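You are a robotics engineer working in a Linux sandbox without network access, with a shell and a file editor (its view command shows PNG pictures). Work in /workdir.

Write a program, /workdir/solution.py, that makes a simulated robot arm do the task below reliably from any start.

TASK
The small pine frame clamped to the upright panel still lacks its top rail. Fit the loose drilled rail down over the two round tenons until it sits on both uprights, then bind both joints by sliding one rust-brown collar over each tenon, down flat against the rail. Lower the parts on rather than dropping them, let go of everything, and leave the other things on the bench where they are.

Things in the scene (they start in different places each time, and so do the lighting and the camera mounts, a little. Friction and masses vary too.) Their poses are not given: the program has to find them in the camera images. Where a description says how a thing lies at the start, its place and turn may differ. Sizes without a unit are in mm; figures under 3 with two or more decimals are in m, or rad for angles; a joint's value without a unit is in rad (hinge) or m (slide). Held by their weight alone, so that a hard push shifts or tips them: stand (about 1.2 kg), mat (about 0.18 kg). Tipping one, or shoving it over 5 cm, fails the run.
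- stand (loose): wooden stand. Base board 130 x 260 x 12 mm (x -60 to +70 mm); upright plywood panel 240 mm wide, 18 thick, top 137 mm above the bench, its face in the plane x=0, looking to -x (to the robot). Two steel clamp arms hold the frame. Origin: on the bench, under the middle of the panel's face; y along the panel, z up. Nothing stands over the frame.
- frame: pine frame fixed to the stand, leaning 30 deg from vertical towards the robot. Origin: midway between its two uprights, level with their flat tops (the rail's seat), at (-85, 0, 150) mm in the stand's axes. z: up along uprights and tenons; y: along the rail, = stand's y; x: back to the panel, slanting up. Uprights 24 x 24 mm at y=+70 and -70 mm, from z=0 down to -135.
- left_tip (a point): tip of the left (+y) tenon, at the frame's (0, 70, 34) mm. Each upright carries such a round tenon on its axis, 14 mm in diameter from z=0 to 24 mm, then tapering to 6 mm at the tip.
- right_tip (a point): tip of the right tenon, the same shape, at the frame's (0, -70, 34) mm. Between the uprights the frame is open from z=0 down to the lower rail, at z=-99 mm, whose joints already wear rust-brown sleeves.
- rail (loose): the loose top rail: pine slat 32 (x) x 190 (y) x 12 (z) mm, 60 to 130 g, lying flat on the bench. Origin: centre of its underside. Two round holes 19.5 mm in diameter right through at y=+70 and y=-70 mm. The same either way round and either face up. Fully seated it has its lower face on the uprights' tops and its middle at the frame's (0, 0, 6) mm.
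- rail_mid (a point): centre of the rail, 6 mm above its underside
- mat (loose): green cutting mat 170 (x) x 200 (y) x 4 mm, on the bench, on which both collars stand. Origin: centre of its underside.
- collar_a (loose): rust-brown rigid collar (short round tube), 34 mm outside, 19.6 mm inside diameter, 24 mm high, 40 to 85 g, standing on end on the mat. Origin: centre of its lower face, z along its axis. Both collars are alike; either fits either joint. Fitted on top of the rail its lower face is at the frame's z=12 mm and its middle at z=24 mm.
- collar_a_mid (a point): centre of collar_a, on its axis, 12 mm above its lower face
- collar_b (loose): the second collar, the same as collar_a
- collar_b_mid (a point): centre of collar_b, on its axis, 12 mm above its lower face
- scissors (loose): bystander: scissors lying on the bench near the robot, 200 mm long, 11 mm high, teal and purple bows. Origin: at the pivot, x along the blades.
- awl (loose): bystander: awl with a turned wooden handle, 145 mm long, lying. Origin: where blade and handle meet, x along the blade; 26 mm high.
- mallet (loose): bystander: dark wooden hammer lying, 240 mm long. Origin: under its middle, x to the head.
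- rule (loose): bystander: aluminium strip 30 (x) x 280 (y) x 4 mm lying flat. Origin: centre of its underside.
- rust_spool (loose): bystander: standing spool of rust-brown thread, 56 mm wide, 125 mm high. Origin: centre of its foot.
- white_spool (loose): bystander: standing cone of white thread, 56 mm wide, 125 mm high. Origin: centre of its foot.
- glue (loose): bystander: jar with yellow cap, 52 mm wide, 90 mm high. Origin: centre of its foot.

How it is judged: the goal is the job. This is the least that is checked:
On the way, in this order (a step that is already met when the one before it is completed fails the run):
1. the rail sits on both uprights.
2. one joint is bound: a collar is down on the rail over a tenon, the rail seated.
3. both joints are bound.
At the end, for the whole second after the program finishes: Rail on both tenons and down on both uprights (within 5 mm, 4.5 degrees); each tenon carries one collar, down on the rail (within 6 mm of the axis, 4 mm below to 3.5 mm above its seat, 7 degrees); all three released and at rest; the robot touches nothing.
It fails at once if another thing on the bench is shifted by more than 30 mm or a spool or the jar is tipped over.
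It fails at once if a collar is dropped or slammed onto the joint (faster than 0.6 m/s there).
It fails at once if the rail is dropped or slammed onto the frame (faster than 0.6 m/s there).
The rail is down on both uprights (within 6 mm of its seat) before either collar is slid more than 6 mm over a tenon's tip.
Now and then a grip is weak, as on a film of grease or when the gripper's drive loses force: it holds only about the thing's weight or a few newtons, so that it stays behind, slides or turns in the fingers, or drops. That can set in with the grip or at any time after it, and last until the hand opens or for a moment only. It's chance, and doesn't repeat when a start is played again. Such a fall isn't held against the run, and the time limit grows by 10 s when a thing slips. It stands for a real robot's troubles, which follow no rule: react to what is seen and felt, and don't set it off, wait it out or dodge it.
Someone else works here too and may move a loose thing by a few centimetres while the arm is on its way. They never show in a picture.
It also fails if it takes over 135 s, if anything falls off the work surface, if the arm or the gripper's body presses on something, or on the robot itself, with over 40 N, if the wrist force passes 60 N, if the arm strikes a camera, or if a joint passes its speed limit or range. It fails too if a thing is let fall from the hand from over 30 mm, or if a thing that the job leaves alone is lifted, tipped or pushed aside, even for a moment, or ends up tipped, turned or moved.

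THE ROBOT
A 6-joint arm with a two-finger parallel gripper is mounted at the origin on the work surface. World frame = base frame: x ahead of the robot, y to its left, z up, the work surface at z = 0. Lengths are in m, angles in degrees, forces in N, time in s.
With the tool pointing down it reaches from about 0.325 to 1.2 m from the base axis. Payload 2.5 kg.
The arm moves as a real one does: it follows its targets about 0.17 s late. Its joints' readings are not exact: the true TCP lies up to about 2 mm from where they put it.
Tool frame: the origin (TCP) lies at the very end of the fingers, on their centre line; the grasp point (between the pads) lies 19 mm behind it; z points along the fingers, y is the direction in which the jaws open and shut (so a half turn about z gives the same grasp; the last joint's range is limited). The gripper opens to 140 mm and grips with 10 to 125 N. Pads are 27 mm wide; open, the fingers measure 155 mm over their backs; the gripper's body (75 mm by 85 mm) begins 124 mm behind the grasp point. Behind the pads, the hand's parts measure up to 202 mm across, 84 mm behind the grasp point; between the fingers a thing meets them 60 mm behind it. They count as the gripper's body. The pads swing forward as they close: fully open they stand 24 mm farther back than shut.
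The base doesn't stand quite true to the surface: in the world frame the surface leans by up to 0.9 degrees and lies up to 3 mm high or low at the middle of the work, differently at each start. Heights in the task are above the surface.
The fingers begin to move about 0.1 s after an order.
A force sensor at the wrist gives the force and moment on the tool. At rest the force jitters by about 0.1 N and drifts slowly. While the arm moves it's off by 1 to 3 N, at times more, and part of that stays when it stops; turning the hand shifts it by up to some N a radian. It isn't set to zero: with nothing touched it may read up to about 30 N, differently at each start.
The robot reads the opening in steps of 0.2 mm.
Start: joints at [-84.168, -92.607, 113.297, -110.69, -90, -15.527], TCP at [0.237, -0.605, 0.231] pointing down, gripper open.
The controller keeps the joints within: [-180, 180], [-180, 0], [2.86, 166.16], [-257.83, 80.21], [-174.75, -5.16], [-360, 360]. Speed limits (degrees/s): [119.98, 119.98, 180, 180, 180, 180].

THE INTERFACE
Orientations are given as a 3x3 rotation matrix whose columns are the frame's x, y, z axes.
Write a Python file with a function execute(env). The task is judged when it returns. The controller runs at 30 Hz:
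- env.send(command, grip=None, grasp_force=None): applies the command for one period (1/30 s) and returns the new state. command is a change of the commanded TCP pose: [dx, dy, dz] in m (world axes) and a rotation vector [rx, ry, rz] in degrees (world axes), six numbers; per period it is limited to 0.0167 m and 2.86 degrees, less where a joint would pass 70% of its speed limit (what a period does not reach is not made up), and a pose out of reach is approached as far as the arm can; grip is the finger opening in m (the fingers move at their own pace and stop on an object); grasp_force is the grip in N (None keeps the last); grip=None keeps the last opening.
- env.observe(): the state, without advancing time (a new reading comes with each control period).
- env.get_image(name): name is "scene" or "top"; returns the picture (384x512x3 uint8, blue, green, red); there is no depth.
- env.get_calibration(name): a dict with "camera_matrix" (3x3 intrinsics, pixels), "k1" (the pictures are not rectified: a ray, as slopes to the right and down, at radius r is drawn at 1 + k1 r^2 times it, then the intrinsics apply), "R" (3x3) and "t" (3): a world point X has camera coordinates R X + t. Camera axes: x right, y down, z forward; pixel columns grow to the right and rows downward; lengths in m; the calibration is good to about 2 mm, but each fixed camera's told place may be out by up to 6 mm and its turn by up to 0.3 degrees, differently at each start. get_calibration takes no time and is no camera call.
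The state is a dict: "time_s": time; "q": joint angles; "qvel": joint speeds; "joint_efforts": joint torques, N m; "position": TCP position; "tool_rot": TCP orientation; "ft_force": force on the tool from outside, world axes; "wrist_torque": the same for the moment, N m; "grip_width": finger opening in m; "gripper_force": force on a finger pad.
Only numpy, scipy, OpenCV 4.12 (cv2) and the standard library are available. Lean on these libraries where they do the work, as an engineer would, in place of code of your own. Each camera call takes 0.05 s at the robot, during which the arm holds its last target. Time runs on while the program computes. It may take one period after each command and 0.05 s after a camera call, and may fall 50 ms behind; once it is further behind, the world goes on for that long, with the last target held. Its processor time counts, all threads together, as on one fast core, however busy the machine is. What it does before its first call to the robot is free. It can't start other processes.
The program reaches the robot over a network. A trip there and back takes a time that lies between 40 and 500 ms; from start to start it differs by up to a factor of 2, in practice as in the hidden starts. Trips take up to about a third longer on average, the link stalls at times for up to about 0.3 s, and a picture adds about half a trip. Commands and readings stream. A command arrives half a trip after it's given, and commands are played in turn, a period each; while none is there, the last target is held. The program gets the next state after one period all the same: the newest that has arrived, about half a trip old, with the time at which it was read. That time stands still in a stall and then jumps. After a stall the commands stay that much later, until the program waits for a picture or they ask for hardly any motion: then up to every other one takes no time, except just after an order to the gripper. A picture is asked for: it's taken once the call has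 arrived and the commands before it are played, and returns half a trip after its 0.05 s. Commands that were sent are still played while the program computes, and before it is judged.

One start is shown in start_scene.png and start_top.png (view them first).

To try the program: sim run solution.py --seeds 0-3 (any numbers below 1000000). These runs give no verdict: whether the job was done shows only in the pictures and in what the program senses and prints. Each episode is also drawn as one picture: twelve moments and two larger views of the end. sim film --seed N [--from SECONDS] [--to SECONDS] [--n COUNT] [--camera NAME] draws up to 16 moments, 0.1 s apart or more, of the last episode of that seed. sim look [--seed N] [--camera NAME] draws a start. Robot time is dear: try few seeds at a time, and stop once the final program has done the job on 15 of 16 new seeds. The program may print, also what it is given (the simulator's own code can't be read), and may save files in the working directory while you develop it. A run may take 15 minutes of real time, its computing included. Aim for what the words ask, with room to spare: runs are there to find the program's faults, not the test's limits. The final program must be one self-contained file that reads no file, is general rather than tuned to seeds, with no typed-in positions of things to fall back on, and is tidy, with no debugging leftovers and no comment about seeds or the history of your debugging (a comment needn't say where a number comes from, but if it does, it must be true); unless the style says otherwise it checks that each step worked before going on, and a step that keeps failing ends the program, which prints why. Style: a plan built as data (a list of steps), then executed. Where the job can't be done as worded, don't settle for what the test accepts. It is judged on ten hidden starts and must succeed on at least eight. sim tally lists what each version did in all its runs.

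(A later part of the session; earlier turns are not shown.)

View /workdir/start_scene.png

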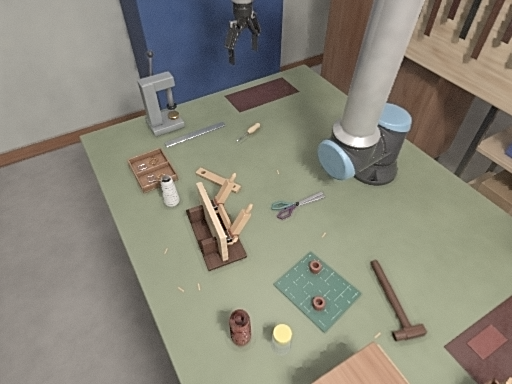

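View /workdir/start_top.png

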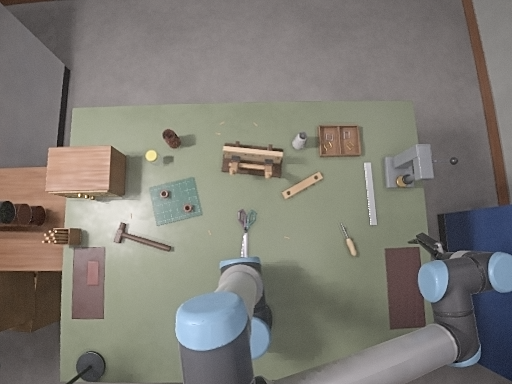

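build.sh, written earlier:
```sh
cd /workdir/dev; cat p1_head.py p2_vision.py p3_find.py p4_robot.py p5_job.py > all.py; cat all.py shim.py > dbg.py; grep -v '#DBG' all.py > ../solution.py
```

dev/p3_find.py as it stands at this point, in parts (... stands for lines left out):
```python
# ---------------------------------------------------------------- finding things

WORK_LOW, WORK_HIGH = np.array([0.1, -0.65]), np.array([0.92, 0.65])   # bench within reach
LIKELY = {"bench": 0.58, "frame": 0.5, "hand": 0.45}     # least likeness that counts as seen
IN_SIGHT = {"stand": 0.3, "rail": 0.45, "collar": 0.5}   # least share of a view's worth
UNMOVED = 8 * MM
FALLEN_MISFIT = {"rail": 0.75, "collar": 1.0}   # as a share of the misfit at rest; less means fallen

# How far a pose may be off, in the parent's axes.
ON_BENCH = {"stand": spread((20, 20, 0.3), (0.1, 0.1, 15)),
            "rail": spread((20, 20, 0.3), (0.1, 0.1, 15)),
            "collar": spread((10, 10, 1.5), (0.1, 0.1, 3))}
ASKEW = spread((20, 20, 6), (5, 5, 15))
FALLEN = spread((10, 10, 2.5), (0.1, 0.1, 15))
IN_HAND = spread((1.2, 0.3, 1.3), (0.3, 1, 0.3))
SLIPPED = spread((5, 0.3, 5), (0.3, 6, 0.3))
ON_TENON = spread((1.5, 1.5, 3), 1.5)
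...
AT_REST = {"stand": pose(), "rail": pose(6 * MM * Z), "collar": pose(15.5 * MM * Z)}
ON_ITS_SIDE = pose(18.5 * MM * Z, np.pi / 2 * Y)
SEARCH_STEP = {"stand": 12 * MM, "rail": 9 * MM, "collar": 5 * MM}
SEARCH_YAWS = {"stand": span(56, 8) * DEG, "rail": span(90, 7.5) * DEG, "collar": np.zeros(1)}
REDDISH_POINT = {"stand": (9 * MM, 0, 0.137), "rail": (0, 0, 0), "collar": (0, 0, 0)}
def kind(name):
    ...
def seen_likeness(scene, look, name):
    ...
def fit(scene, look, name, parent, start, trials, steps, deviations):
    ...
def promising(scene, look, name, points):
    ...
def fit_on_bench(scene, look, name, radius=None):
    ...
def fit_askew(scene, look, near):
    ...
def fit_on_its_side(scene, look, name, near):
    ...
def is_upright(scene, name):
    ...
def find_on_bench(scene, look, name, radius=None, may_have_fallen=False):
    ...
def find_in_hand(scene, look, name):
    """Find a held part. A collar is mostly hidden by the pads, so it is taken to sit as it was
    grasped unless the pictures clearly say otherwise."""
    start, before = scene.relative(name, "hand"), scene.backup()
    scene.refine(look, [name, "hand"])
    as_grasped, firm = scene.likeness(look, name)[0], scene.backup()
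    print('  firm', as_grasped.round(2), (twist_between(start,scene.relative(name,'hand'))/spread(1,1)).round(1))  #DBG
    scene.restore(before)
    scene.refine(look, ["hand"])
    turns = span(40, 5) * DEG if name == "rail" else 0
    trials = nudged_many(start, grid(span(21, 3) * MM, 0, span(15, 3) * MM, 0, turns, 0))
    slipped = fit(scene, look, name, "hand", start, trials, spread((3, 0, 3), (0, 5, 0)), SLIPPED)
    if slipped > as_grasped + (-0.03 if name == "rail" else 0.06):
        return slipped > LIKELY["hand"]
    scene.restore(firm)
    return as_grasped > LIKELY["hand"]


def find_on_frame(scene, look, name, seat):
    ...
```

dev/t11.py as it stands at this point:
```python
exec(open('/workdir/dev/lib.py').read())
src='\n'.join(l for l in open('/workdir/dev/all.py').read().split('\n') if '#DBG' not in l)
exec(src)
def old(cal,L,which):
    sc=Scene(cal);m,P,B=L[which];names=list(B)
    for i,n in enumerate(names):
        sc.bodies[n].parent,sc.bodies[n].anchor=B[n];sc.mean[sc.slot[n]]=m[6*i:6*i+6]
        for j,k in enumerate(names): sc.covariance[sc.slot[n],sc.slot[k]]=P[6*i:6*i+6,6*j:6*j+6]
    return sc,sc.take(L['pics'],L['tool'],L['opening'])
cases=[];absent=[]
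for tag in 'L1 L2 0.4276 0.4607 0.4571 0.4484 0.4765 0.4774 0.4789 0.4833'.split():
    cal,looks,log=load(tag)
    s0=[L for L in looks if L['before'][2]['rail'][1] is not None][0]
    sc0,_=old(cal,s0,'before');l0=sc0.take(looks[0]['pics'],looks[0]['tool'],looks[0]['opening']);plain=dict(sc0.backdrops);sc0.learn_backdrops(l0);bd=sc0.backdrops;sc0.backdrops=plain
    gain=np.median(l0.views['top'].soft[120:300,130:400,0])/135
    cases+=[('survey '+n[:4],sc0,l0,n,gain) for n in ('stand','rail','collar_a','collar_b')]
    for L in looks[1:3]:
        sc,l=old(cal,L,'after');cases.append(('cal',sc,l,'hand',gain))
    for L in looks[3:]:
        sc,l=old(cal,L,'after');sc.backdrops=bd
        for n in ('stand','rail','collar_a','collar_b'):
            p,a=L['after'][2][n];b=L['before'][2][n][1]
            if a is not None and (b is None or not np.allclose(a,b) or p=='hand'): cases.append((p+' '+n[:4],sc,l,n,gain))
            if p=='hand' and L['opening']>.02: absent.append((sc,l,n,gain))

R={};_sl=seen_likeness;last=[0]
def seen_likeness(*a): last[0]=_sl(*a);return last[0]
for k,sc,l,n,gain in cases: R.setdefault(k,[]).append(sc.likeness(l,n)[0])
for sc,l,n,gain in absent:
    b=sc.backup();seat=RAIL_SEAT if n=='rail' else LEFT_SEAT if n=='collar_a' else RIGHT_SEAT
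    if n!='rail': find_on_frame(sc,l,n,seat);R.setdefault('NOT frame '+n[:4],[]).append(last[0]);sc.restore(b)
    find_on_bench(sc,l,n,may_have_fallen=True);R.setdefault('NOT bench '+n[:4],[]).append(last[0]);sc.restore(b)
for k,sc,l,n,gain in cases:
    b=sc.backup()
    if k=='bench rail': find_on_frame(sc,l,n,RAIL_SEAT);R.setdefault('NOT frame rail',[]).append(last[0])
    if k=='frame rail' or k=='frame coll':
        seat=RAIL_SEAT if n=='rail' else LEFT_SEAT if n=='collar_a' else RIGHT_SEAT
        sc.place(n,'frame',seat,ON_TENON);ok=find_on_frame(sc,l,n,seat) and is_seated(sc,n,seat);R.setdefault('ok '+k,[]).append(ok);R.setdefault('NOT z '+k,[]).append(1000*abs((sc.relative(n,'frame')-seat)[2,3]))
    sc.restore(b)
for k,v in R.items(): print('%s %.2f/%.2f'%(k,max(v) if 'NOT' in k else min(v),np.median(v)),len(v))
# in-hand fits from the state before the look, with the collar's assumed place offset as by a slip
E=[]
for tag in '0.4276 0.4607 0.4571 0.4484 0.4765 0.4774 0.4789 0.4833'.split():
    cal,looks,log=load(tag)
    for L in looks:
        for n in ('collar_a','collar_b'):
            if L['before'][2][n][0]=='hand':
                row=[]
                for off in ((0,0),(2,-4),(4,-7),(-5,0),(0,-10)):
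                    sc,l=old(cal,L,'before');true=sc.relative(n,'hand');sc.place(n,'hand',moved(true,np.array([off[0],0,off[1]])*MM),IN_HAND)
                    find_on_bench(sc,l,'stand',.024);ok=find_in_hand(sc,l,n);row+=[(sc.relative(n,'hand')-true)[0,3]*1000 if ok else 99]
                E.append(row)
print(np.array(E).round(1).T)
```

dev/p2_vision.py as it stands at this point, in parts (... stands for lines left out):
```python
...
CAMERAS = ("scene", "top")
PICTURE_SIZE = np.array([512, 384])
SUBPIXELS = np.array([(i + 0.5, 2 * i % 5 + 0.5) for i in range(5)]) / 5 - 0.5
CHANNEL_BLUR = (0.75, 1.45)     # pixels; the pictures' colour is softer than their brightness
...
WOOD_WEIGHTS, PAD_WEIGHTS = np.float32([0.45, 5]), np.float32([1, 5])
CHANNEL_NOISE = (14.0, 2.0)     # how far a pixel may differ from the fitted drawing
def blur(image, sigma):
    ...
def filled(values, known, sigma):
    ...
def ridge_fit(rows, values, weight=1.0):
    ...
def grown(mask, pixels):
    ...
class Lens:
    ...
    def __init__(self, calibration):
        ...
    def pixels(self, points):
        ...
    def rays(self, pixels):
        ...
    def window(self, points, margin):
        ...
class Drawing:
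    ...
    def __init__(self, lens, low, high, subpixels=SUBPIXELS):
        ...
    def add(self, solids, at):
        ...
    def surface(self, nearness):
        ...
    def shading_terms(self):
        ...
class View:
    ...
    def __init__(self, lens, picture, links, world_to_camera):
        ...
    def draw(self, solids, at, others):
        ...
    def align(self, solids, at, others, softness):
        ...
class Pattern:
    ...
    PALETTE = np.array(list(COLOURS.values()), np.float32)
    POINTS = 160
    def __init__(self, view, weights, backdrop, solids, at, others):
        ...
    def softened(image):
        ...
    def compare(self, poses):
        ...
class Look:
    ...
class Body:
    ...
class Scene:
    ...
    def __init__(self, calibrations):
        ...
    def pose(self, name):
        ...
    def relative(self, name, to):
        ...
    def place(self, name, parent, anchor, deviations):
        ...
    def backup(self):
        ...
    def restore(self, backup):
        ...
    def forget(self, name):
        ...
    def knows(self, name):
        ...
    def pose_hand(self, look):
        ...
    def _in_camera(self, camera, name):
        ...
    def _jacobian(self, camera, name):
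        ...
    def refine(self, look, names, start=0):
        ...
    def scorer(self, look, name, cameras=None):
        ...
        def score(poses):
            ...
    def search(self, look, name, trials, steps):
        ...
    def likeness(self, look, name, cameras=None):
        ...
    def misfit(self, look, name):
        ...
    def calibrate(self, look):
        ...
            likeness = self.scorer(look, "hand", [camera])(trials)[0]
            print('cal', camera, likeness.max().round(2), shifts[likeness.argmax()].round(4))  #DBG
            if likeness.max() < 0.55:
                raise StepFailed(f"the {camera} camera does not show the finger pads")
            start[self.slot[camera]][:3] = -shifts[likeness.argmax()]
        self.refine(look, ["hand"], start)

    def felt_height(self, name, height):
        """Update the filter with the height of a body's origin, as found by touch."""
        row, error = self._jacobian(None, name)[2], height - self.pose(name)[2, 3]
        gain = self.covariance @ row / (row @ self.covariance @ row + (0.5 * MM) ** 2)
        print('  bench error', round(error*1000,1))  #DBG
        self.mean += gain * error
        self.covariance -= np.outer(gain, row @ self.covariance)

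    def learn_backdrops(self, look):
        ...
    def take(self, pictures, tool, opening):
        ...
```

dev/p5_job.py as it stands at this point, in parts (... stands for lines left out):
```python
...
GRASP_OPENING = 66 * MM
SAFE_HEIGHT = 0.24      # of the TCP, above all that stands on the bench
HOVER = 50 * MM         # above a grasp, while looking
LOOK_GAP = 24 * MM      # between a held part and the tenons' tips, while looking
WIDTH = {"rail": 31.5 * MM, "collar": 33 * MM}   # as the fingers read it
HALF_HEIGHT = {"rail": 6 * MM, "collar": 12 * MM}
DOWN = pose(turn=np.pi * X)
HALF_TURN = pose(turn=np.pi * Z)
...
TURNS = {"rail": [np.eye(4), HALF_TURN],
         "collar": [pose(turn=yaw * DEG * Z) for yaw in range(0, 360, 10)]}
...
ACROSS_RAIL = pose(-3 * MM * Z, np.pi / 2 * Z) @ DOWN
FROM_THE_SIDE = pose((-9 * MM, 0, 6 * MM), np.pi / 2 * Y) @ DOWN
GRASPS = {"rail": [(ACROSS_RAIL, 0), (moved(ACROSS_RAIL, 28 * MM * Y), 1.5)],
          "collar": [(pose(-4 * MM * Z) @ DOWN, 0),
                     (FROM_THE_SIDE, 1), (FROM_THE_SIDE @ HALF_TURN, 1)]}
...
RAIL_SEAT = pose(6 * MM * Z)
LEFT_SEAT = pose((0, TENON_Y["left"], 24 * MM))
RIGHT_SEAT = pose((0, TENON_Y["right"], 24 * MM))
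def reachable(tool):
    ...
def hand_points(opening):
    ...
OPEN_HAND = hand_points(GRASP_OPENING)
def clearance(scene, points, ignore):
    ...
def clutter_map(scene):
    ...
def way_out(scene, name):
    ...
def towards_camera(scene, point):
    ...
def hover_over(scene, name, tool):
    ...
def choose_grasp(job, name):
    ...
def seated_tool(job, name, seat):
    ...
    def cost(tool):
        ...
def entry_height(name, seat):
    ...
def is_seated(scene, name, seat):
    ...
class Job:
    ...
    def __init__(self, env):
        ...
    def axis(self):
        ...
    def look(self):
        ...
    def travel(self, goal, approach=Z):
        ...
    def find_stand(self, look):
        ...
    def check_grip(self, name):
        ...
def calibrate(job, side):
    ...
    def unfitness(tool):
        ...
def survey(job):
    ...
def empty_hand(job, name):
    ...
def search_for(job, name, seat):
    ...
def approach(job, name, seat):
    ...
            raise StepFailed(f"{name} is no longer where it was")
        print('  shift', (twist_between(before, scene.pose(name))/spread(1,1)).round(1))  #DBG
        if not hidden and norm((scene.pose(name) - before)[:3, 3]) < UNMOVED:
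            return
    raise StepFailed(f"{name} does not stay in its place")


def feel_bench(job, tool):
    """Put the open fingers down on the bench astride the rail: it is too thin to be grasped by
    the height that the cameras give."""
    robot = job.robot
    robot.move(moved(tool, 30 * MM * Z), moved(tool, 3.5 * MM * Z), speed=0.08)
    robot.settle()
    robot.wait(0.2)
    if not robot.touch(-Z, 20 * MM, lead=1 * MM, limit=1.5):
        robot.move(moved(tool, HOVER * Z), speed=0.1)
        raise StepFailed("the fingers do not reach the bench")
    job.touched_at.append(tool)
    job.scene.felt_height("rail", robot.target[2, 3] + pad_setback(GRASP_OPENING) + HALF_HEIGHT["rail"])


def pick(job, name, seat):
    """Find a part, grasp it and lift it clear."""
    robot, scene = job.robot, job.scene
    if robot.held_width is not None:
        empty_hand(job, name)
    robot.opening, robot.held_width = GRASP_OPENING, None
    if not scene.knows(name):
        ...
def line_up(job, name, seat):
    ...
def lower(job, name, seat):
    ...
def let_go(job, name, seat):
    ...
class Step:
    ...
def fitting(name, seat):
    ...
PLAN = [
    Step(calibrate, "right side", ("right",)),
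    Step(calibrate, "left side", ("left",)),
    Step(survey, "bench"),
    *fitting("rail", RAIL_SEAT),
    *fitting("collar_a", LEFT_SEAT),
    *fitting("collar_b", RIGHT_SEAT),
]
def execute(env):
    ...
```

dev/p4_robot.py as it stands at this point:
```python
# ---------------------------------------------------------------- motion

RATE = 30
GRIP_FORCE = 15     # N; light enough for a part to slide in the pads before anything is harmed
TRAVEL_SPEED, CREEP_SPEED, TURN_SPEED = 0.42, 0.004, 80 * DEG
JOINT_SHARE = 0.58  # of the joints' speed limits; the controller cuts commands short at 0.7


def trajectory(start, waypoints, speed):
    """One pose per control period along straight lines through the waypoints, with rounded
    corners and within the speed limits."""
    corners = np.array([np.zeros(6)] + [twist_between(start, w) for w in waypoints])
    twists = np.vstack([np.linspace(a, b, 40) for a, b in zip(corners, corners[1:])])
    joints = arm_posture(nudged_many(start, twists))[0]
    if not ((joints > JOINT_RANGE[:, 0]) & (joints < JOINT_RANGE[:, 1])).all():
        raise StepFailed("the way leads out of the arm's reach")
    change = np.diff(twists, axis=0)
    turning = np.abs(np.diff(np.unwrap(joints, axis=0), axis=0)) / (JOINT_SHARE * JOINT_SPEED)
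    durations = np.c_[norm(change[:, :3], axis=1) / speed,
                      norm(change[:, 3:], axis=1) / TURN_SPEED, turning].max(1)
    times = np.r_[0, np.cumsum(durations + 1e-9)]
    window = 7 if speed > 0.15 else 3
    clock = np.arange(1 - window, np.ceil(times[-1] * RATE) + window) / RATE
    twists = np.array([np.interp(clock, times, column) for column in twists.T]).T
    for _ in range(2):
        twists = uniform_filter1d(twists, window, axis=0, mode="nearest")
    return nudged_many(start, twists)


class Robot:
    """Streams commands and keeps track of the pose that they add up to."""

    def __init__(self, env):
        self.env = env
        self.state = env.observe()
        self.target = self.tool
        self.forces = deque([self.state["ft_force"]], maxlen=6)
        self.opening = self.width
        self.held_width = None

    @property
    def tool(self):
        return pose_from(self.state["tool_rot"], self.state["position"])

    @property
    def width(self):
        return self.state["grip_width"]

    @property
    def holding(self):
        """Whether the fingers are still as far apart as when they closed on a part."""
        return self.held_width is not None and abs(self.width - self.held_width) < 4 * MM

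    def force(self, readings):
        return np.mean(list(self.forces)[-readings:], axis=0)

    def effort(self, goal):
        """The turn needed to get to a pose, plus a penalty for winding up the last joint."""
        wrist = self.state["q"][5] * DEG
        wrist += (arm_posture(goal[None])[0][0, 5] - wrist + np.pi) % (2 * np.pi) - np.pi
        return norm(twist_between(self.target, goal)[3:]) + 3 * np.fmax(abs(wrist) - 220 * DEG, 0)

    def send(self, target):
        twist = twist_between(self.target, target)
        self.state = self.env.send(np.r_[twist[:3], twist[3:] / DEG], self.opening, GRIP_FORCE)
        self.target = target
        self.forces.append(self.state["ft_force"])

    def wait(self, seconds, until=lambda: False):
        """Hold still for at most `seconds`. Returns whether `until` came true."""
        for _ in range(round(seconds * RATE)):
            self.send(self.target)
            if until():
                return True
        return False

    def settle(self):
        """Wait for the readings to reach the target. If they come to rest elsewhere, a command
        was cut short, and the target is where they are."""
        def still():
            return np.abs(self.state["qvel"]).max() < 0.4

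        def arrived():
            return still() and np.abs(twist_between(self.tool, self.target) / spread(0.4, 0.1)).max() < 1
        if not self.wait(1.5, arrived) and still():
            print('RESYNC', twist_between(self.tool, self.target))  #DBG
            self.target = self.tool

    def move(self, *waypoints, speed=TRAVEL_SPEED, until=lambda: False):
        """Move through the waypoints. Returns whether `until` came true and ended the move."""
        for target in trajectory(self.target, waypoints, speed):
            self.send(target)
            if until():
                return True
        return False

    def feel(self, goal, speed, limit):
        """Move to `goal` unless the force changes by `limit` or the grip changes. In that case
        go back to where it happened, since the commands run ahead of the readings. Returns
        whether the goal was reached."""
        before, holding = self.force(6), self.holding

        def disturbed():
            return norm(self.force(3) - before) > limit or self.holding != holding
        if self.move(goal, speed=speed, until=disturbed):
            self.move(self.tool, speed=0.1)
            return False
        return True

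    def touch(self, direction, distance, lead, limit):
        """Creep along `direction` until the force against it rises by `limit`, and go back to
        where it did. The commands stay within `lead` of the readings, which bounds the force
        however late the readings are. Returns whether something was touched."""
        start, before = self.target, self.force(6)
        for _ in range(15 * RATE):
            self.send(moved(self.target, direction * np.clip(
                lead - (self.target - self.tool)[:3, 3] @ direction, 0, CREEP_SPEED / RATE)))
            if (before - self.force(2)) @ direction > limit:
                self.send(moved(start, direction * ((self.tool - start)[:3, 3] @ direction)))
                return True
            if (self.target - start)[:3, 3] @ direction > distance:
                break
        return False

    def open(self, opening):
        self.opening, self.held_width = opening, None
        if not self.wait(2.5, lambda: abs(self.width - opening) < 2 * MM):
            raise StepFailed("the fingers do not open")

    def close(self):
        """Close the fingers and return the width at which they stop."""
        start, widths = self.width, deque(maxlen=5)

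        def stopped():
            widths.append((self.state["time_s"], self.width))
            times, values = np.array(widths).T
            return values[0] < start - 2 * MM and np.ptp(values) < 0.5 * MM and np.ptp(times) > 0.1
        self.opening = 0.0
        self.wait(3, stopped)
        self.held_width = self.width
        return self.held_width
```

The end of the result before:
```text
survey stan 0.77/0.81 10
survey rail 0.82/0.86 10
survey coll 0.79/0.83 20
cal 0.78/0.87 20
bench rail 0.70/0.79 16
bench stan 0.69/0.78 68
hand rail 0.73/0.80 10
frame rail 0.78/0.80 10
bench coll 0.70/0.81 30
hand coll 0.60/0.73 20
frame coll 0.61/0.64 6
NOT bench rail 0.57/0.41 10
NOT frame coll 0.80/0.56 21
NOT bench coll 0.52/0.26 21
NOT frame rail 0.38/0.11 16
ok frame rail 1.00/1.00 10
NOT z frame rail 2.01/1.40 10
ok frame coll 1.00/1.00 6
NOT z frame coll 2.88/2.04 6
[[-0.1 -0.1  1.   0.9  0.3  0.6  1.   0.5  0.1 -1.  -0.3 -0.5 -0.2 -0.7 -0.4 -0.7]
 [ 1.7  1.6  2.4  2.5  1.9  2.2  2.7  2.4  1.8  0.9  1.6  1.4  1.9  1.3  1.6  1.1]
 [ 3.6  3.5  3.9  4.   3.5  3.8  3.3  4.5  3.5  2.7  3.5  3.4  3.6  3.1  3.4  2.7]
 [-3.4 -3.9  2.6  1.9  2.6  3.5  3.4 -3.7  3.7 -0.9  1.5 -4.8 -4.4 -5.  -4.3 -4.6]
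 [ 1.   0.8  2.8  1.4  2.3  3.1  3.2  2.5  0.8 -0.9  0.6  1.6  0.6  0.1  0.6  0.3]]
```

```bash
cd /workdir; python3 - <<'E'
exec(open('/workdir/dev/ed.py').read())
edit('p3_find.py','''    if slipped > as_grasped + (-0.03 if name == "rail" else 0.06):
        return slipped > LIKELY["hand"]
''','''    sideways, _, outwards = (scene.relative(name, "hand") - start)[:3, 3]
    has_slid = name == "rail" or abs(sideways) > 3 * MM or outwards > 2.5 * MM
    if slipped > as_grasped + (-0.03 if has_slid else 0.06):
        return slipped > LIKELY["hand"]
''')
s=open('/workdir/dev/t11.py').read()
s=s.replace("    if n!='rail': find_on_frame(sc,l,n,seat);R.setdefault('NOT frame '+n[:4],[]).append(last[0]);sc.restore(b)\n","").replace("    if k=='bench rail':","    if k=='bench coll' and sc.bodies['rail'].parent!='bench': find_on_frame(sc,l,n,LEFT_SEAT if n=='collar_a' else RIGHT_SEAT);R.setdefault('NOT frame coll',[]).append(last[0])\n    if k=='bench rail':")
open('/workdir/dev/t11.py','w').write(s)
E
sh dev/build.sh; python3 dev/t11.py | tail -14
```

```text
frame coll 0.61/0.64 6
NOT bench rail 0.57/0.41 10
NOT bench coll 0.52/0.26 21
NOT frame rail 0.38/0.11 16
ok frame rail 1.00/1.00 10
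NOT z frame rail 2.01/1.40 10
NOT frame coll 0.18/0.09 30
ok frame coll 1.00/1.00 6
NOT z frame coll 2.88/2.04 6
[[-0.1 -0.1  1.   0.9  0.3  3.7  4.   0.5  0.1 -1.  -0.3 -0.5 -0.2 -0.7 -0.4 -0.7]
 [ 1.7  1.6  2.2  1.7  1.9  2.2  3.2  2.5  1.8  0.9  1.6  1.4  1.9  1.3  1.6  1.1]
 [ 1.1  3.5  2.7  1.4  2.5  3.5  3.3  1.3  3.5 -1.1  1.9  1.1  0.7 -0.6  0.  -1. ]
 [ 0.6  0.5  2.6  1.9  2.6  3.5  3.4  2.2  3.7 -0.9  1.5  1.   2.  -1.4  0.1 -0.6]
 [ 1.1  0.7  2.8  1.4  2.3  3.1  3.2  2.5  2.8 -0.9  1.7  1.6  0.2 -0.6  0.3 -0.8]]
```

```bash
cd /workdir; python3 - <<'E'
exec(open('/workdir/dev/ed.py').read())
edit('p3_find.py','''    sideways, _, outwards = (scene.relative(name, "hand") - start)[:3, 3]
    has_slid = name == "rail" or abs(sideways) > 3 * MM or outwards > 2.5 * MM
    if slipped > as_grasped + (-0.03 if has_slid else 0.06):''','''    sunk = -look.tool[2, :3] @ (scene.relative(name, "hand") - start)[:3, 3]
    if slipped > as_grasped + (-0.03 if name == "rail" or sunk > 2 * MM else 0.06):''','"bench": 0.58','"bench": 0.6')
E
sh dev/build.sh; python3 dev/t11.py | tail -5
(cat dev/all.py dev/stage.py; echo "stage('rail',RAIL_SEAT,(.40,.02),90,0)"; cat dev/shim.py) > dev/s1.py
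(cat dev/all.py dev/stage.py; echo "stage('collar_a',LEFT_SEAT,(.62,-.22),-10,0);stage('collar_b',RIGHT_SEAT,(.47,.10),120,68)"; cat dev/shim.py) > dev/s2.py
sim run dev/s1.py --seeds 4 > dev/o1.txt & sleep 1; sim run dev/s2.py --seeds 3 > dev/o2.txt; wait; cat dev/o1.txt dev/o2.txt | grep -v -e 'cal ' -e firm -e 'find stand'
```

```text
[[-0.1 -0.1  1.   0.9  0.3  0.6  1.   0.5  0.1 -1.  -0.3 -0.5 -0.2 -0.7 -0.4 -0.7]
 [ 1.7  1.6  2.2  1.7  1.9  2.2  3.2  2.4  1.8  0.9  1.6  1.4  1.9 -0.7  1.6  1.1]
 [ 1.1  1.2  2.7  1.4  2.5  3.5  3.3  1.3  2.5 -1.1  1.9  1.1  0.7 -0.6  0.  -1. ]
 [-3.4 -3.9  2.6  1.9  2.6  3.5  3.4 -3.7  3.7 -0.9  1.5 -4.8 -4.4 -5.  -4.3 -4.6]
 [ 1.1  0.7  2.8  1.4  2.3  3.1  3.2  2.5  2.8 -0.9  1.7  1.6  0.2 -0.6  0.3 -0.8]]
seed 4: ran (87.8 s, 8.94 s of it while the program computed)
  peaks (forces smoothed over 0.04 s; joint_speed as a share of its limit): {'wrist_N': 30.95, 'joint_speed': 0.59}
  printed:
    tag 0.4321
      4.4 s  calibrate (right side): done
      7.2 s  calibrate (left side): done
      find rail bench 0.85 1.76 [521.1, -261.5, 6.0] [0.0, 0.0, -4.3]
      find collar_a bench 0.8 2.0 [579.0, 328.2, 15.0] [0.0, -0.0, -0.1]
      find collar_b bench 0.81 2.0 [471.2, 246.4, 15.9] [-0.0, -0.0, -0.4]
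      7.2 s  survey (bench): done
      find rail bench 0.78 1.04 [521.2, -260.5, 6.0] [0.0, 0.0, -4.9]
      shift [ 0.2  1.   0.1  0.   0.  -0.7]
      bench error 5.5
      width 0.031144 14.965793788433075
     21.7 s  pick (rail): done
    SPILLED (0.4, 0.02) 90
     27.3 s  line_up2 (rail) failed: rail has slipped
      find rail frame 0.25 1.61 [12.4, -2.0, 1.4] [-5.5, -0.4, -4.4]
      find rail bench 0.74 1.27 [398.8, 16.1, 6.0] [0.0, 0.0, 3.4]
      find rail bench 0.75 1.16 [401.1, 19.6, 13.3] [1.8, 1.5, 2.3]
      misfit 0.299 0.293 [ 0.03 -0.03  1.  ]
      find rail bench 0.69 1.07 [398.7, 17.2, 6.0] [0.0, 0.0, 3.4]
      find rail bench 0.7 1.1 [404.7, 24.8, 18.6] [1.2, -0.6, 2.8]
      misfit 0.546 0.527 [-0.   -0.02  1.  ]
      shift [-0.1  1.1 -0.1  0.  -0.  -0.1]
      bench error 10.1
      width 0.030915 17.399401366710663
     37.5 s  pick (rail): done
      find rail hand 0.74 1.56 [2.3, -0.1, -0.4] [-127.2, -126.9, 0.6]
      shift [-2.   3.1  1.8  0.5 -0.1 -0.3]
     40.1 s  line_up2 (rail): done
      lowered -4.6 True
     47.5 s  lower (rail): done
      find rail frame 0.76 1.51 [-1.9, 0.1, 4.7] [-0.7, -0.4, 0.4]
      seat offset rail [-1.9  0.1 -1.3] -0.7
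     50.0 s  let_go (rail): done
      find collar_a bench 0.81 0.85 [581.0, 330.1, 13.4] [-0.0, -0.0, -0.3]
      shift [ 0.4  0.5 -0.  -0.   0.  -0. ]
      width 0.031602 15.014302755057543
     57.1 s  pick (collar_a): done
      find collar_a hand 0.74 1.31 [2.5, 0.0, 1.2] [-179.6, 0.1, -12.2]
      shift [-4.8  1.   2.8 -1.3 -7.8 -0. ]
     59.9 s  line_up (collar_a): done
      lowered 0.3 True
     65.7 s  lower (collar_a): done
      find collar_a frame 0.7 1.79 [-0.8, 72.6, 22.6] [-0.6, 0.6, 0.5]
      seat offset collar_a [-0.8  2.6 -1.4] -0.6
     68.2 s  let_go (collar_a): done
      find collar_b bench 0.72 1.01 [474.1, 248.4, 14.1] [-0.0, -0.0, -0.3]
      shift [ 0.5 -0.1 -0.1 -0.  -0.   0.1]
      width 0.031602 15.166855536866706
     75.4 s  pick (collar_b): done
      find collar_b hand 0.72 1.3 [0.1, -0.0, 2.2] [179.7, 0.1, -10.5]
      shift [-3.2 -0.8  5.9  1.1  6.5  0.3]
     78.3 s  line_up (collar_b): done
      lowered 0.1 True
     83.5 s  lower (collar_b): done
      find collar_b frame 0.62 1.25 [-0.8, -68.8, 21.4] [-0.2, 0.3, 0.3]
      seat offset collar_b [-0.8  1.2 -2.6] -0.2
     86.0 s  let_go (collar_b): done
    The rail and both collars were seen on their seats.
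seed 4 drawn, picture: /workdir/pics/film_42_4.png
1 run
seed 3: stopped at 83.35 s: the arm or the gripper's body pressed on something with over 40 N (gripper body on collar_b_c1) (83.35 s, 8.12 s of it while the program computed)
  peaks (forces smoothed over 0.04 s; joint_speed as a share of its limit): {'wrist_N': 55.68, 'joint_speed': 0.59}; upsets: ['rail was moved 25 mm at 2.8 s']
  printed:
    tag 0.4743
      4.4 s  calibrate (right side): done
      8.2 s  calibrate (left side): done
      find rail bench 0.86 1.95 [510.6, -272.8, 5.9] [0.0, 0.0, 8.6]
      find collar_a bench 0.83 2.0 [595.0, 308.3, 14.7] [-0.0, 0.0, -0.3]
      find collar_b bench 0.82 2.0 [500.4, 227.8, 15.4] [-0.0, 0.0, -0.2]
      8.2 s  survey (bench): done
      find rail bench 0.83 1.16 [497.5, -245.9, 5.9] [0.0, 0.0, 8.9]
      shift [-13.   26.9  -1.2   0.1  -0.    0.2]
      find rail bench 0.8 1.04 [498.2, -247.5, 5.9] [-0.0, -0.0, 9.0]
      shift [ 0.7 -1.6 -0.1 -0.  -0.   0.1]
      bench error 0.9
      width 0.031144 15.08121058344841
     28.7 s  pick (rail): done
      find rail hand 0.83 1.66 [0.9, -0.0, -3.5] [-127.0, -127.2, 0.2]
      shift [-0.4 -0.2 -0.6  0.1  0.1  0.3]
     31.6 s  line_up (rail): done
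      lowered 2.1 True
     37.3 s  lower (rail): done
      find rail frame 0.84 1.64 [-1.4, -0.0, 7.4] [0.2, -1.2, 0.1]
      seat offset rail [-1.4 -0.   1.4] 0.2
     40.1 s  let_go (rail): done
      find collar_a bench 0.85 0.83 [595.1, 308.6, 14.9] [-0.0, 0.0, -0.7]
      shift [ 0.1  0.2  0.1  0.   0.  -0.4]
      width 0.033434 14.581470299639818
     47.8 s  pick (collar_a): done
    SPILLED (0.62, -0.22) -10
     54.1 s  line_up2 (collar_a) failed: collar_a has slipped
      find collar_a frame -0.01 1.89 [0.8, 69.7, 24.4] [0.1, -0.1, 0.0]
      find collar_a bench 0.77 0.91 [618.8, -219.4, 15.5] [0.0, -0.0, 0.8]
      misfit 0.138 0.229 [-0.83  0.56 -0.01]
      find collar_a bench 0.78 0.88 [618.0, -220.3, 15.5] [0.0, 0.0, 0.7]
      shift [-0.8 -0.9  0.   0.   0.  -0.2]
      width 0.032289 15.155732128379498
     63.3 s  pick (collar_a): done
      find collar_a hand 0.72 1.35 [1.7, 0.0, -2.5] [-179.8, 0.0, 8.3]
      shift [ 0.   0.6  0.4 -0.   0.1 -0. ]
     66.3 s  line_up2 (collar_a): done
      lowered 4.1 True
     70.5 s  lower (collar_a): done
      find collar_a frame 0.61 1.63 [-2.4, 70.4, 25.1] [0.1, -1.2, 0.5]
      seat offset collar_a [-2.4  0.4  1.1] 0.1
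     73.4 s  let_go (collar_a): done
      find collar_b bench 0.8 0.94 [501.0, 228.2, 15.5] [-0.0, 0.0, 0.3]
      shift [ 0.5  0.4 -0.1 -0.  -0.   0.6]
      width 0.033434 14.55926723446737
     81.0 s  pick (collar_b): done
seed 3 drawn, picture: /workdir/pics/film_43_3.png
1 run
```

```bash
cd /workdir; sim film --seed 3 --from 81 --to 83.4 --n 8; sim film --seed 4 --from 24 --to 40 --n 8
```

```bash
cd /workdir; ls -t pics | head -3; python3 -c "
import cv2,glob,numpy as np
a=[cv2.imread(sorted(glob.glob('pics/part_%d_*'%s))[-1]) for s in (3,4)];w=min(x.shape[1] for x in a)
cv2.imwrite('dev/a.png',np.vstack([x[:,:w] for x in a]))"
```

View /workdir/dev/a.png

```text
picture: /workdir/pics/part_1_3.png
picture: /workdir/pics/part_2_4.png
```

```text
part_2_4.png
part_1_3.png
film_42_4.png
Traceback (most recent call last):
  File "<string>", line 3, in <module>
    a=[cv2.imread(sorted(glob.glob('pics/part_%d_*'%s))[-1]) for s in (3,4)];w=min(x.shape[1] for x in a)
                  ~~~~~~~~~~~~~~~~~~~~~~~~~~~~~~~~~~~~~^^^^
IndexError: list index out of range
```

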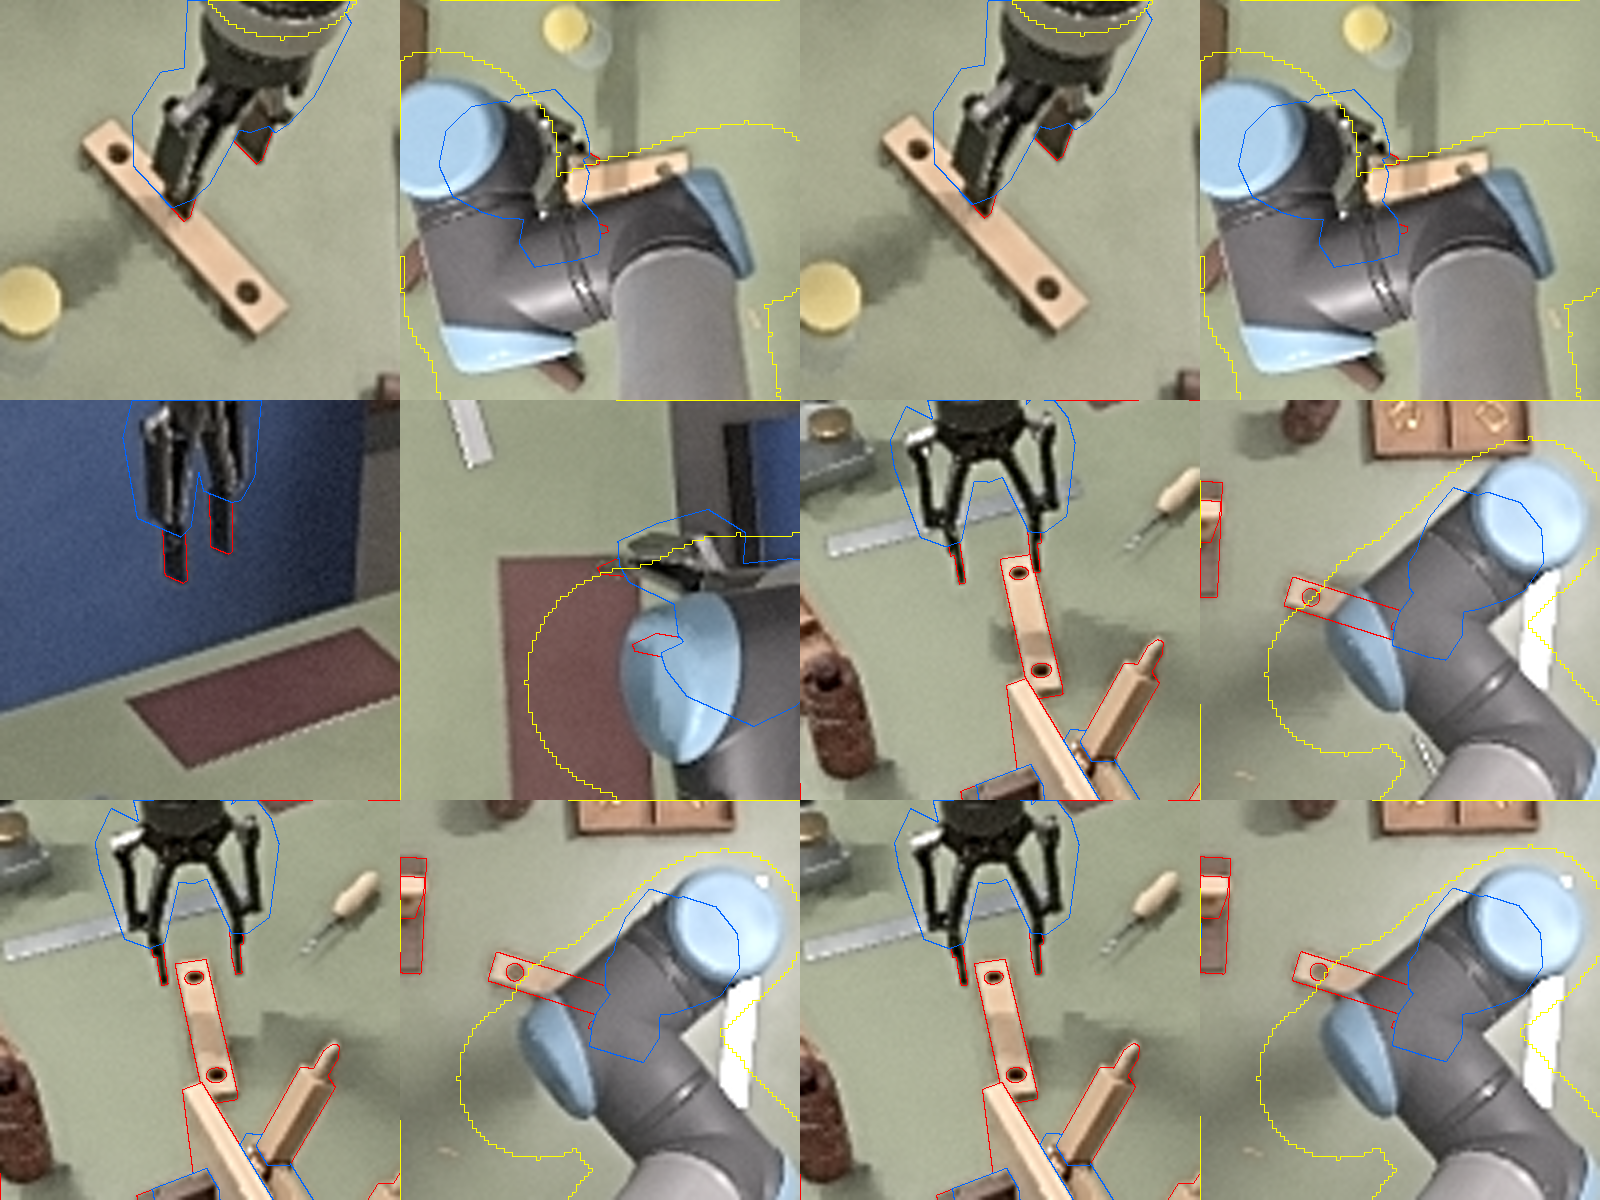

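View /workdir/pics/part_1_3.png

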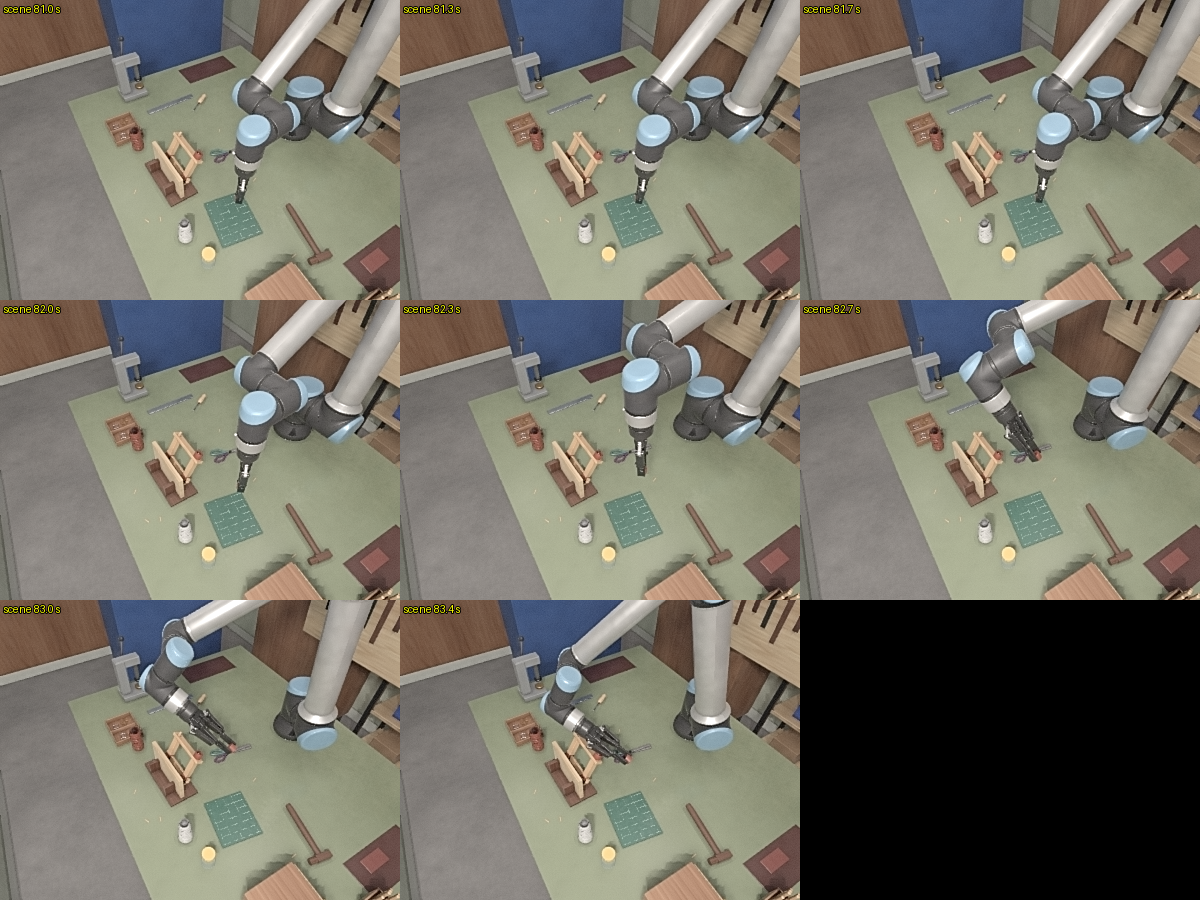

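```bash
cd /workdir; python3 - <<'E'
exec(open('/workdir/dev/ed.py').read())
edit('p2_vision.py','''    def felt_height(self, name, height):
        """Update the filter with the height of a body's origin, as found by touch."""
''','''    def felt_height(self, name, height, raised):
        """Update the filter with the height of a body's origin, as found by touch. The body may
        be about `raised` above the bench, on something else."""
        own_height = self.slot[name].start + 2
        self.covariance[own_height, own_height] += raised ** 2
''')
cut('p5_job.py','def feel_bench','def pick(','''def feel_bench(job, tool):
    """Put the open fingers down on the bench astride the rail: it is too thin to be grasped by
    the height that the cameras give. After a fall it may lie on something flat."""
    robot, raised = job.robot, 8 * MM * job.has_slipped
    robot.move(moved(tool, 30 * MM * Z), moved(tool, (4 * MM + raised) * Z), speed=0.08)
    robot.settle()
    robot.wait(0.2)
    if not robot.touch(-Z, 20 * MM + raised, lead=1 * MM, limit=1.5):
        robot.move(moved(tool, HOVER * Z), speed=0.1)
        raise StepFailed("the fingers do not reach the bench")
    job.touched_at.append(tool)
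    underside = robot.target[2, 3] + pad_setback(GRASP_OPENING)
    job.scene.felt_height("rail", underside + HALF_HEIGHT["rail"], raised)


''')
edit('p4_robot.py','range(15 * RATE)','range(20 * RATE)')
E
sh dev/build.sh
(cat dev/all.py dev/stage.py; cat <<'E'
_lower=lower;_n=set()
def lower2(job,name,seat):
    if name not in _n and name!='collar_b':
        _n.add(name);job.scene.mean[job.scene.slot['stand']][:2]+=(.006,.008);print('MISAIM')
    _lower(job,name,seat)
for s in PLAN:
    if s.action is lower: s.action=lower2
E
cat dev/shim.py) > dev/s1.py
(cat dev/all.py dev/stage.py; echo "stage('rail',RAIL_SEAT,(.40,.02),90,0)"; cat dev/shim.py) > dev/s2.py
sim run dev/s1.py --seeds 10 > dev/o1.txt & sleep 1; sim run dev/s2.py --seeds 4 > dev/o3.txt & sleep 1; sim run dev/dbg.py --seeds 9 > dev/o2.txt; wait; cat dev/o1.txt dev/o2.txt dev/o3.txt | grep -v -e 'cal ' -e firm -e calibrate -e width
```

```text
seed 10: ran (85.9 s, 8.66 s of it while the program computed)
  peaks (forces smoothed over 0.04 s; joint_speed as a share of its limit): {'wrist_N': 25.89, 'joint_speed': 0.59}
  printed:
    tag 0.4832
      find stand bench 0.83 2.0 [673.1, -38.4, 0.0] [0.0, 0.0, -8.3]
      find rail bench 0.83 1.91 [526.9, -319.8, 6.0] [-0.0, 0.0, -15.5]
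      find collar_a bench 0.85 2.0 [452.1, 260.1, 15.5] [-0.0, -0.0, -0.4]
      find collar_b bench 0.83 2.0 [508.8, 368.2, 15.6] [-0.0, -0.0, -0.6]
      7.7 s  survey (bench): done
      find rail bench 0.81 1.19 [525.4, -325.8, 6.0] [-0.0, 0.0, -15.5]
      shift [-1.5 -6.1 -0.7  0.   0.   0. ]
      bench error 2.6
     24.0 s  pick (rail): done
      find stand bench 0.81 1.83 [673.8, -36.7, 0.0] [0.0, 0.0, -8.4]
      find rail hand 0.77 1.59 [-5.6, 0.0, -2.8] [127.1, 127.4, 0.0]
      shift [-0.4 -4.8  0.6 -0.1 -0.   0.1]
     27.0 s  line_up (rail): done
    MISAIM
      lowered 37.1 True
     31.1 s  lower2 (rail) failed: rail was stopped at 37 mm
      find stand bench 0.8 1.84 [678.2, -35.4, 0.0] [0.0, 0.0, -9.1]
      find rail hand 0.75 1.63 [-6.1, 0.1, -2.6] [126.9, 127.5, 0.1]
      shift [-1.8 -6.2  0.6 -0.2 -0.  -0.7]
     32.7 s  line_up (rail): done
      lowered 1.4 True
     39.0 s  lower2 (rail): done
      find stand bench 0.82 1.73 [679.1, -36.2, 0.0] [0.0, 0.0, -9.0]
      find rail frame 0.81 1.6 [-2.3, 0.7, 7.6] [1.1, 0.4, -1.2]
      seat offset rail [-2.3  0.7  1.6] 1.1
     41.5 s  let_go (rail): done
      find collar_a bench 0.79 1.2 [452.8, 260.4, 15.3] [-0.0, -0.0, 0.1]
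      shift [0.2 0.1 0.2 0.  0.  0.5]
     48.8 s  pick (collar_a): done
      find stand bench 0.8 1.76 [679.2, -36.4, 0.0] [-0.0, 0.1, -8.8]
      find collar_a hand 0.74 1.18 [1.2, 0.0, -8.5] [-180.0, 0.0, -2.0]
      shift [ 2.  -0.1 -1.1 -0.  -0.   0.2]
     51.7 s  line_up (collar_a): done
    MISAIM
      lowered 23.5 True
     55.6 s  lower2 (collar_a) failed: collar_a was stopped at 24 mm
      find stand bench 0.79 1.73 [688.7, -39.9, 0.0] [-0.0, 0.1, -11.5]
      find collar_a hand 0.73 1.15 [1.3, 0.1, -8.3] [-179.8, 0.0, -9.0]
      shift [ 6.6 -7.8 -0.2 -0.1 -0.2 -2.7]
     57.2 s  line_up (collar_a): done
      lowered -0.1 True
     62.7 s  lower2 (collar_a): done
      find stand bench 0.81 1.65 [689.1, -40.0, 0.0] [-0.0, 0.1, -11.8]
      find collar_a frame 0.66 1.54 [-1.3, 70.0, 25.3] [-0.7, -0.3, -0.4]
      seat offset collar_a [-1.3 -0.   1.3] -0.7
     65.1 s  let_go (collar_a): done
      find collar_b bench 0.79 0.96 [509.0, 368.3, 15.7] [-0.0, -0.0, -1.7]
      shift [-0.3 -0.1  0.  -0.  -0.  -1.1]
     72.3 s  pick (collar_b): done
      find stand bench 0.81 1.68 [688.8, -40.3, 0.0] [-0.0, 0.1, -11.9]
      find collar_b hand 0.69 1.19 [1.1, 0.0, -9.6] [-180.0, 0.0, -3.1]
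      shift [ 1.4  0.2 -0.8  0.  -0.  -0.1]
     75.5 s  line_up (collar_b): done
      lowered -1.3 True
     81.5 s  lower2 (collar_b): done
      find stand bench 0.82 1.56 [689.9, -39.8, 0.0] [-0.0, 0.1, -11.8]
      find collar_b frame 0.67 1.67 [-1.4, -70.4, 26.7] [-0.6, -1.0, -0.6]
      seat offset collar_b [-1.4 -0.4  2.7] -0.6
     84.0 s  let_go (collar_b): done
    The rail and both collars were seen on their seats.
seed 10 drawn, picture: /workdir/pics/film_44_10.png
1 run
seed 9: ran (92.9 s, 7.92 s of it while the program computed)
  peaks (forces smoothed over 0.04 s; joint_speed as a share of its limit): {'wrist_N': 35.39, 'joint_speed': 0.59}; upsets: ['rail was moved 22 mm at 14.0 s']
  printed:
    tag 0.4738
      find stand bench 0.79 2.0 [624.0, 28.9, 0.0] [-0.0, 0.0, 6.3]
      find rail bench 0.87 2.0 [447.6, 300.4, 6.0] [0.0, 0.0, -11.5]
      find collar_a bench 0.79 2.0 [424.4, -257.2, 15.2] [-0.0, 0.0, 0.4]
      find collar_b bench 0.78 1.56 [479.2, -150.9, 15.4] [-0.0, 0.0, -0.0]
      8.8 s  survey (bench): done
      find rail bench 0.72 0.85 [427.6, 285.3, 6.0] [0.0, 0.0, -11.4]
      shift [-20.  -15.1   0.5   0.    0.    0.1]
      find rail bench 0.74 1.12 [428.4, 289.9, 6.0] [0.0, 0.0, -11.6]
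      shift [ 0.8  4.6  0.6  0.1  0.  -0.2]
      bench error 3.1
     29.4 s  pick (rail): done
      find stand bench 0.77 1.84 [624.1, 29.8, 0.0] [-0.1, 0.0, 6.3]
      find rail hand 0.82 1.65 [-3.0, -0.0, -3.0] [-126.8, -127.3, 0.6]
      shift [ 0.6 -2.6  0.2  0.1  0.1  0.4]
     32.8 s  line_up (rail): done
      lowered 1.1 True
     39.2 s  lower (rail): done
      find stand bench 0.74 1.7 [624.8, 29.9, -0.0] [-0.1, 0.1, 6.5]
      find rail frame 0.84 1.61 [-1.3, 1.1, 7.0] [0.5, 2.6, -0.4]
      seat offset rail [-1.3  1.1  1. ] 0.5
     42.5 s  let_go (rail): done
      find collar_a bench 0.83 0.98 [425.3, -255.0, 15.0] [-0.0, -0.0, 0.2]
      shift [ 0.1  0.6 -0.  -0.   0.  -0.2]
     50.5 s  pick (collar_a): done
      find stand bench 0.76 1.69 [624.7, 29.8, -0.0] [-0.1, 0.1, 6.5]
      find collar_a hand 0.66 1.26 [-1.0, -0.0, -4.4] [-180.0, 0.0, -1.4]
      shift [ 1.4  0.1 -0.3 -0.   0.1 -0.1]
     54.0 s  line_up (collar_a): done
      lowered 0.8 True
     59.9 s  lower (collar_a): done
      find stand bench 0.75 1.71 [625.5, 29.8, -0.0] [-0.2, 0.1, 6.4]
      find collar_a frame 0.65 1.71 [-0.9, 70.5, 26.5] [0.1, -0.4, 0.5]
      seat offset collar_a [-0.9  0.5  2.5] 0.1
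     62.9 s  let_go (collar_a): done
      find collar_b bench 0.8 1.21 [479.5, -149.6, 15.2] [-0.0, 0.0, 0.0]
      shift [-0.2 -0.4 -0.1  0.   0.   0.1]
     78.3 s  pick (collar_b): done
      find stand bench 0.74 1.65 [625.4, 29.9, -0.1] [-0.2, 0.1, 6.3]
      find collar_b hand 0.63 1.29 [0.6, 0.0, -5.7] [-179.6, 0.0, -11.0]
      shift [ 0.9 -0.  -0.4 -0.  -0.1 -0. ]
     82.0 s  line_up (collar_b): done
      lowered 0.9 True
     87.9 s  lower (collar_b): done
      find stand bench 0.75 1.65 [626.1, 30.1, -0.1] [-0.2, 0.1, 6.6]
      find collar_b frame 0.69 1.7 [-2.4, -69.8, 24.7] [-0.3, 0.1, -0.1]
      seat offset collar_b [-2.4  0.2  0.7] -0.3
     91.0 s  let_go (collar_b): done
    The rail and both collars were seen on their seats.
seed 9 drawn, picture: /workdir/pics/film_46_9.png
1 run
seed 4: ran (91.07 s, 8.56 s of it while the program computed)
  peaks (forces smoothed over 0.04 s; joint_speed as a share of its limit): {'wrist_N': 27.36, 'joint_speed': 0.59}
  printed:
    tag 0.4321
      find stand bench 0.76 2.0 [673.0, -16.7, 0.0] [0.0, 0.0, -9.5]
      find rail bench 0.85 1.76 [521.1, -261.5, 6.0] [0.0, 0.0, -4.3]
      find collar_a bench 0.8 2.0 [579.0, 328.2, 15.0] [0.0, -0.0, -0.1]
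      find collar_b bench 0.81 2.0 [471.2, 246.4, 15.9] [-0.0, -0.0, -0.4]
      7.2 s  survey (bench): done
      find rail bench 0.78 1.05 [521.2, -260.7, 6.0] [0.0, 0.0, -4.9]
      shift [ 0.1  0.9  0.3 -0.   0.  -0.7]
      bench error 5.3
     21.9 s  pick (rail): done
    SPILLED (0.4, 0.02) 90
     27.5 s  line_up2 (rail) failed: rail has slipped
      find stand bench 0.77 2.0 [673.2, -16.0, -0.0] [0.0, 0.0, -9.5]
      find rail frame 0.28 1.55 [13.0, -2.3, 0.9] [-6.4, -0.7, -6.3]
      find rail bench 0.74 1.24 [398.6, 16.3, 6.0] [0.0, 0.0, 3.5]
      find rail bench 0.76 1.13 [400.8, 19.6, 13.0] [1.5, 1.3, 2.5]
      misfit 0.3 0.27 [ 0.03 -0.02  1.  ]
      find rail bench 0.68 1.06 [398.4, 16.4, 6.0] [0.0, 0.0, 3.5]
      find rail bench 0.73 1.02 [398.8, 22.3, 17.0] [-2.8, -14.8, 5.5]
      misfit 0.53 0.711 [-0.25  0.04  0.97]
      shift [-0.2  0.  -0.1 -0.  -0.  -0. ]
      bench error 10.2
     41.8 s  pick (rail): done
      find stand bench 0.76 1.81 [673.3, -15.9, -0.1] [0.1, 0.0, -9.8]
      find rail hand 0.77 1.64 [-1.1, -0.0, 1.3] [127.3, 126.9, 0.5]
      shift [-3.  -0.5  3.9 -0.2  0.1 -0.6]
     44.3 s  line_up2 (rail): done
      lowered -0.8 True
     51.3 s  lower (rail): done
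      find stand bench 0.76 1.79 [673.2, -15.8, -0.1] [0.1, -0.0, -9.6]
      find rail frame 0.77 1.53 [-1.2, -0.1, 6.3] [-0.4, -0.8, 0.2]
      seat offset rail [-1.2 -0.1  0.3] -0.4
     53.6 s  let_go (rail): done
      find collar_a bench 0.81 0.86 [580.2, 328.1, 14.4] [0.0, -0.0, 0.1]
      shift [ 0.2  0.3 -0.   0.   0.   0.2]
     60.7 s  pick (collar_a): done
      find stand bench 0.78 1.69 [673.2, -15.8, -0.1] [0.1, -0.0, -9.6]
      find collar_a hand 0.75 1.24 [1.5, -0.0, -5.9] [180.0, -0.0, 0.1]
      shift [ 0.5 -0.3 -0.7  0.  -0.   0.1]
     63.4 s  line_up (collar_a): done
      lowered 0.4 True
     69.2 s  lower (collar_a): done
      find stand bench 0.75 1.68 [673.8, -15.9, -0.1] [0.2, -0.0, -9.7]
      find collar_a frame 0.73 1.56 [-0.7, 70.6, 22.6] [-0.3, 0.3, 0.4]
      seat offset collar_a [-0.7  0.6 -1.4] -0.3
     71.7 s  let_go (collar_a): done
      find collar_b bench 0.69 1.07 [472.6, 245.8, 15.2] [-0.0, -0.0, 0.1]
      shift [ 0.2 -0.3 -0.1 -0.  -0.   0.6]
     78.6 s  pick (collar_b): done
      find stand bench 0.75 1.66 [673.7, -15.4, -0.1] [0.1, -0.0, -9.6]
      find collar_b hand 0.71 1.23 [0.2, -0.1, -5.8] [180.0, 0.0, 2.6]
      shift [ 1.1 -0.6 -0.6  0.   0.1  0.1]
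     81.5 s  line_up (collar_b): done
      lowered 1.9 True
     86.8 s  lower (collar_b): done
      find stand bench 0.75 1.6 [674.8, -15.7, -0.1] [0.2, -0.0, -9.6]
      find collar_b frame 0.59 1.58 [-0.9, -69.7, 23.9] [-0.6, 0.1, -0.4]
      seat offset collar_b [-0.9  0.3 -0.1] -0.6
     89.3 s  let_go (collar_b): done
    The rail and both collars were seen on their seats.
seed 4 drawn, picture: /workdir/pics/film_45_4.png
1 run
```

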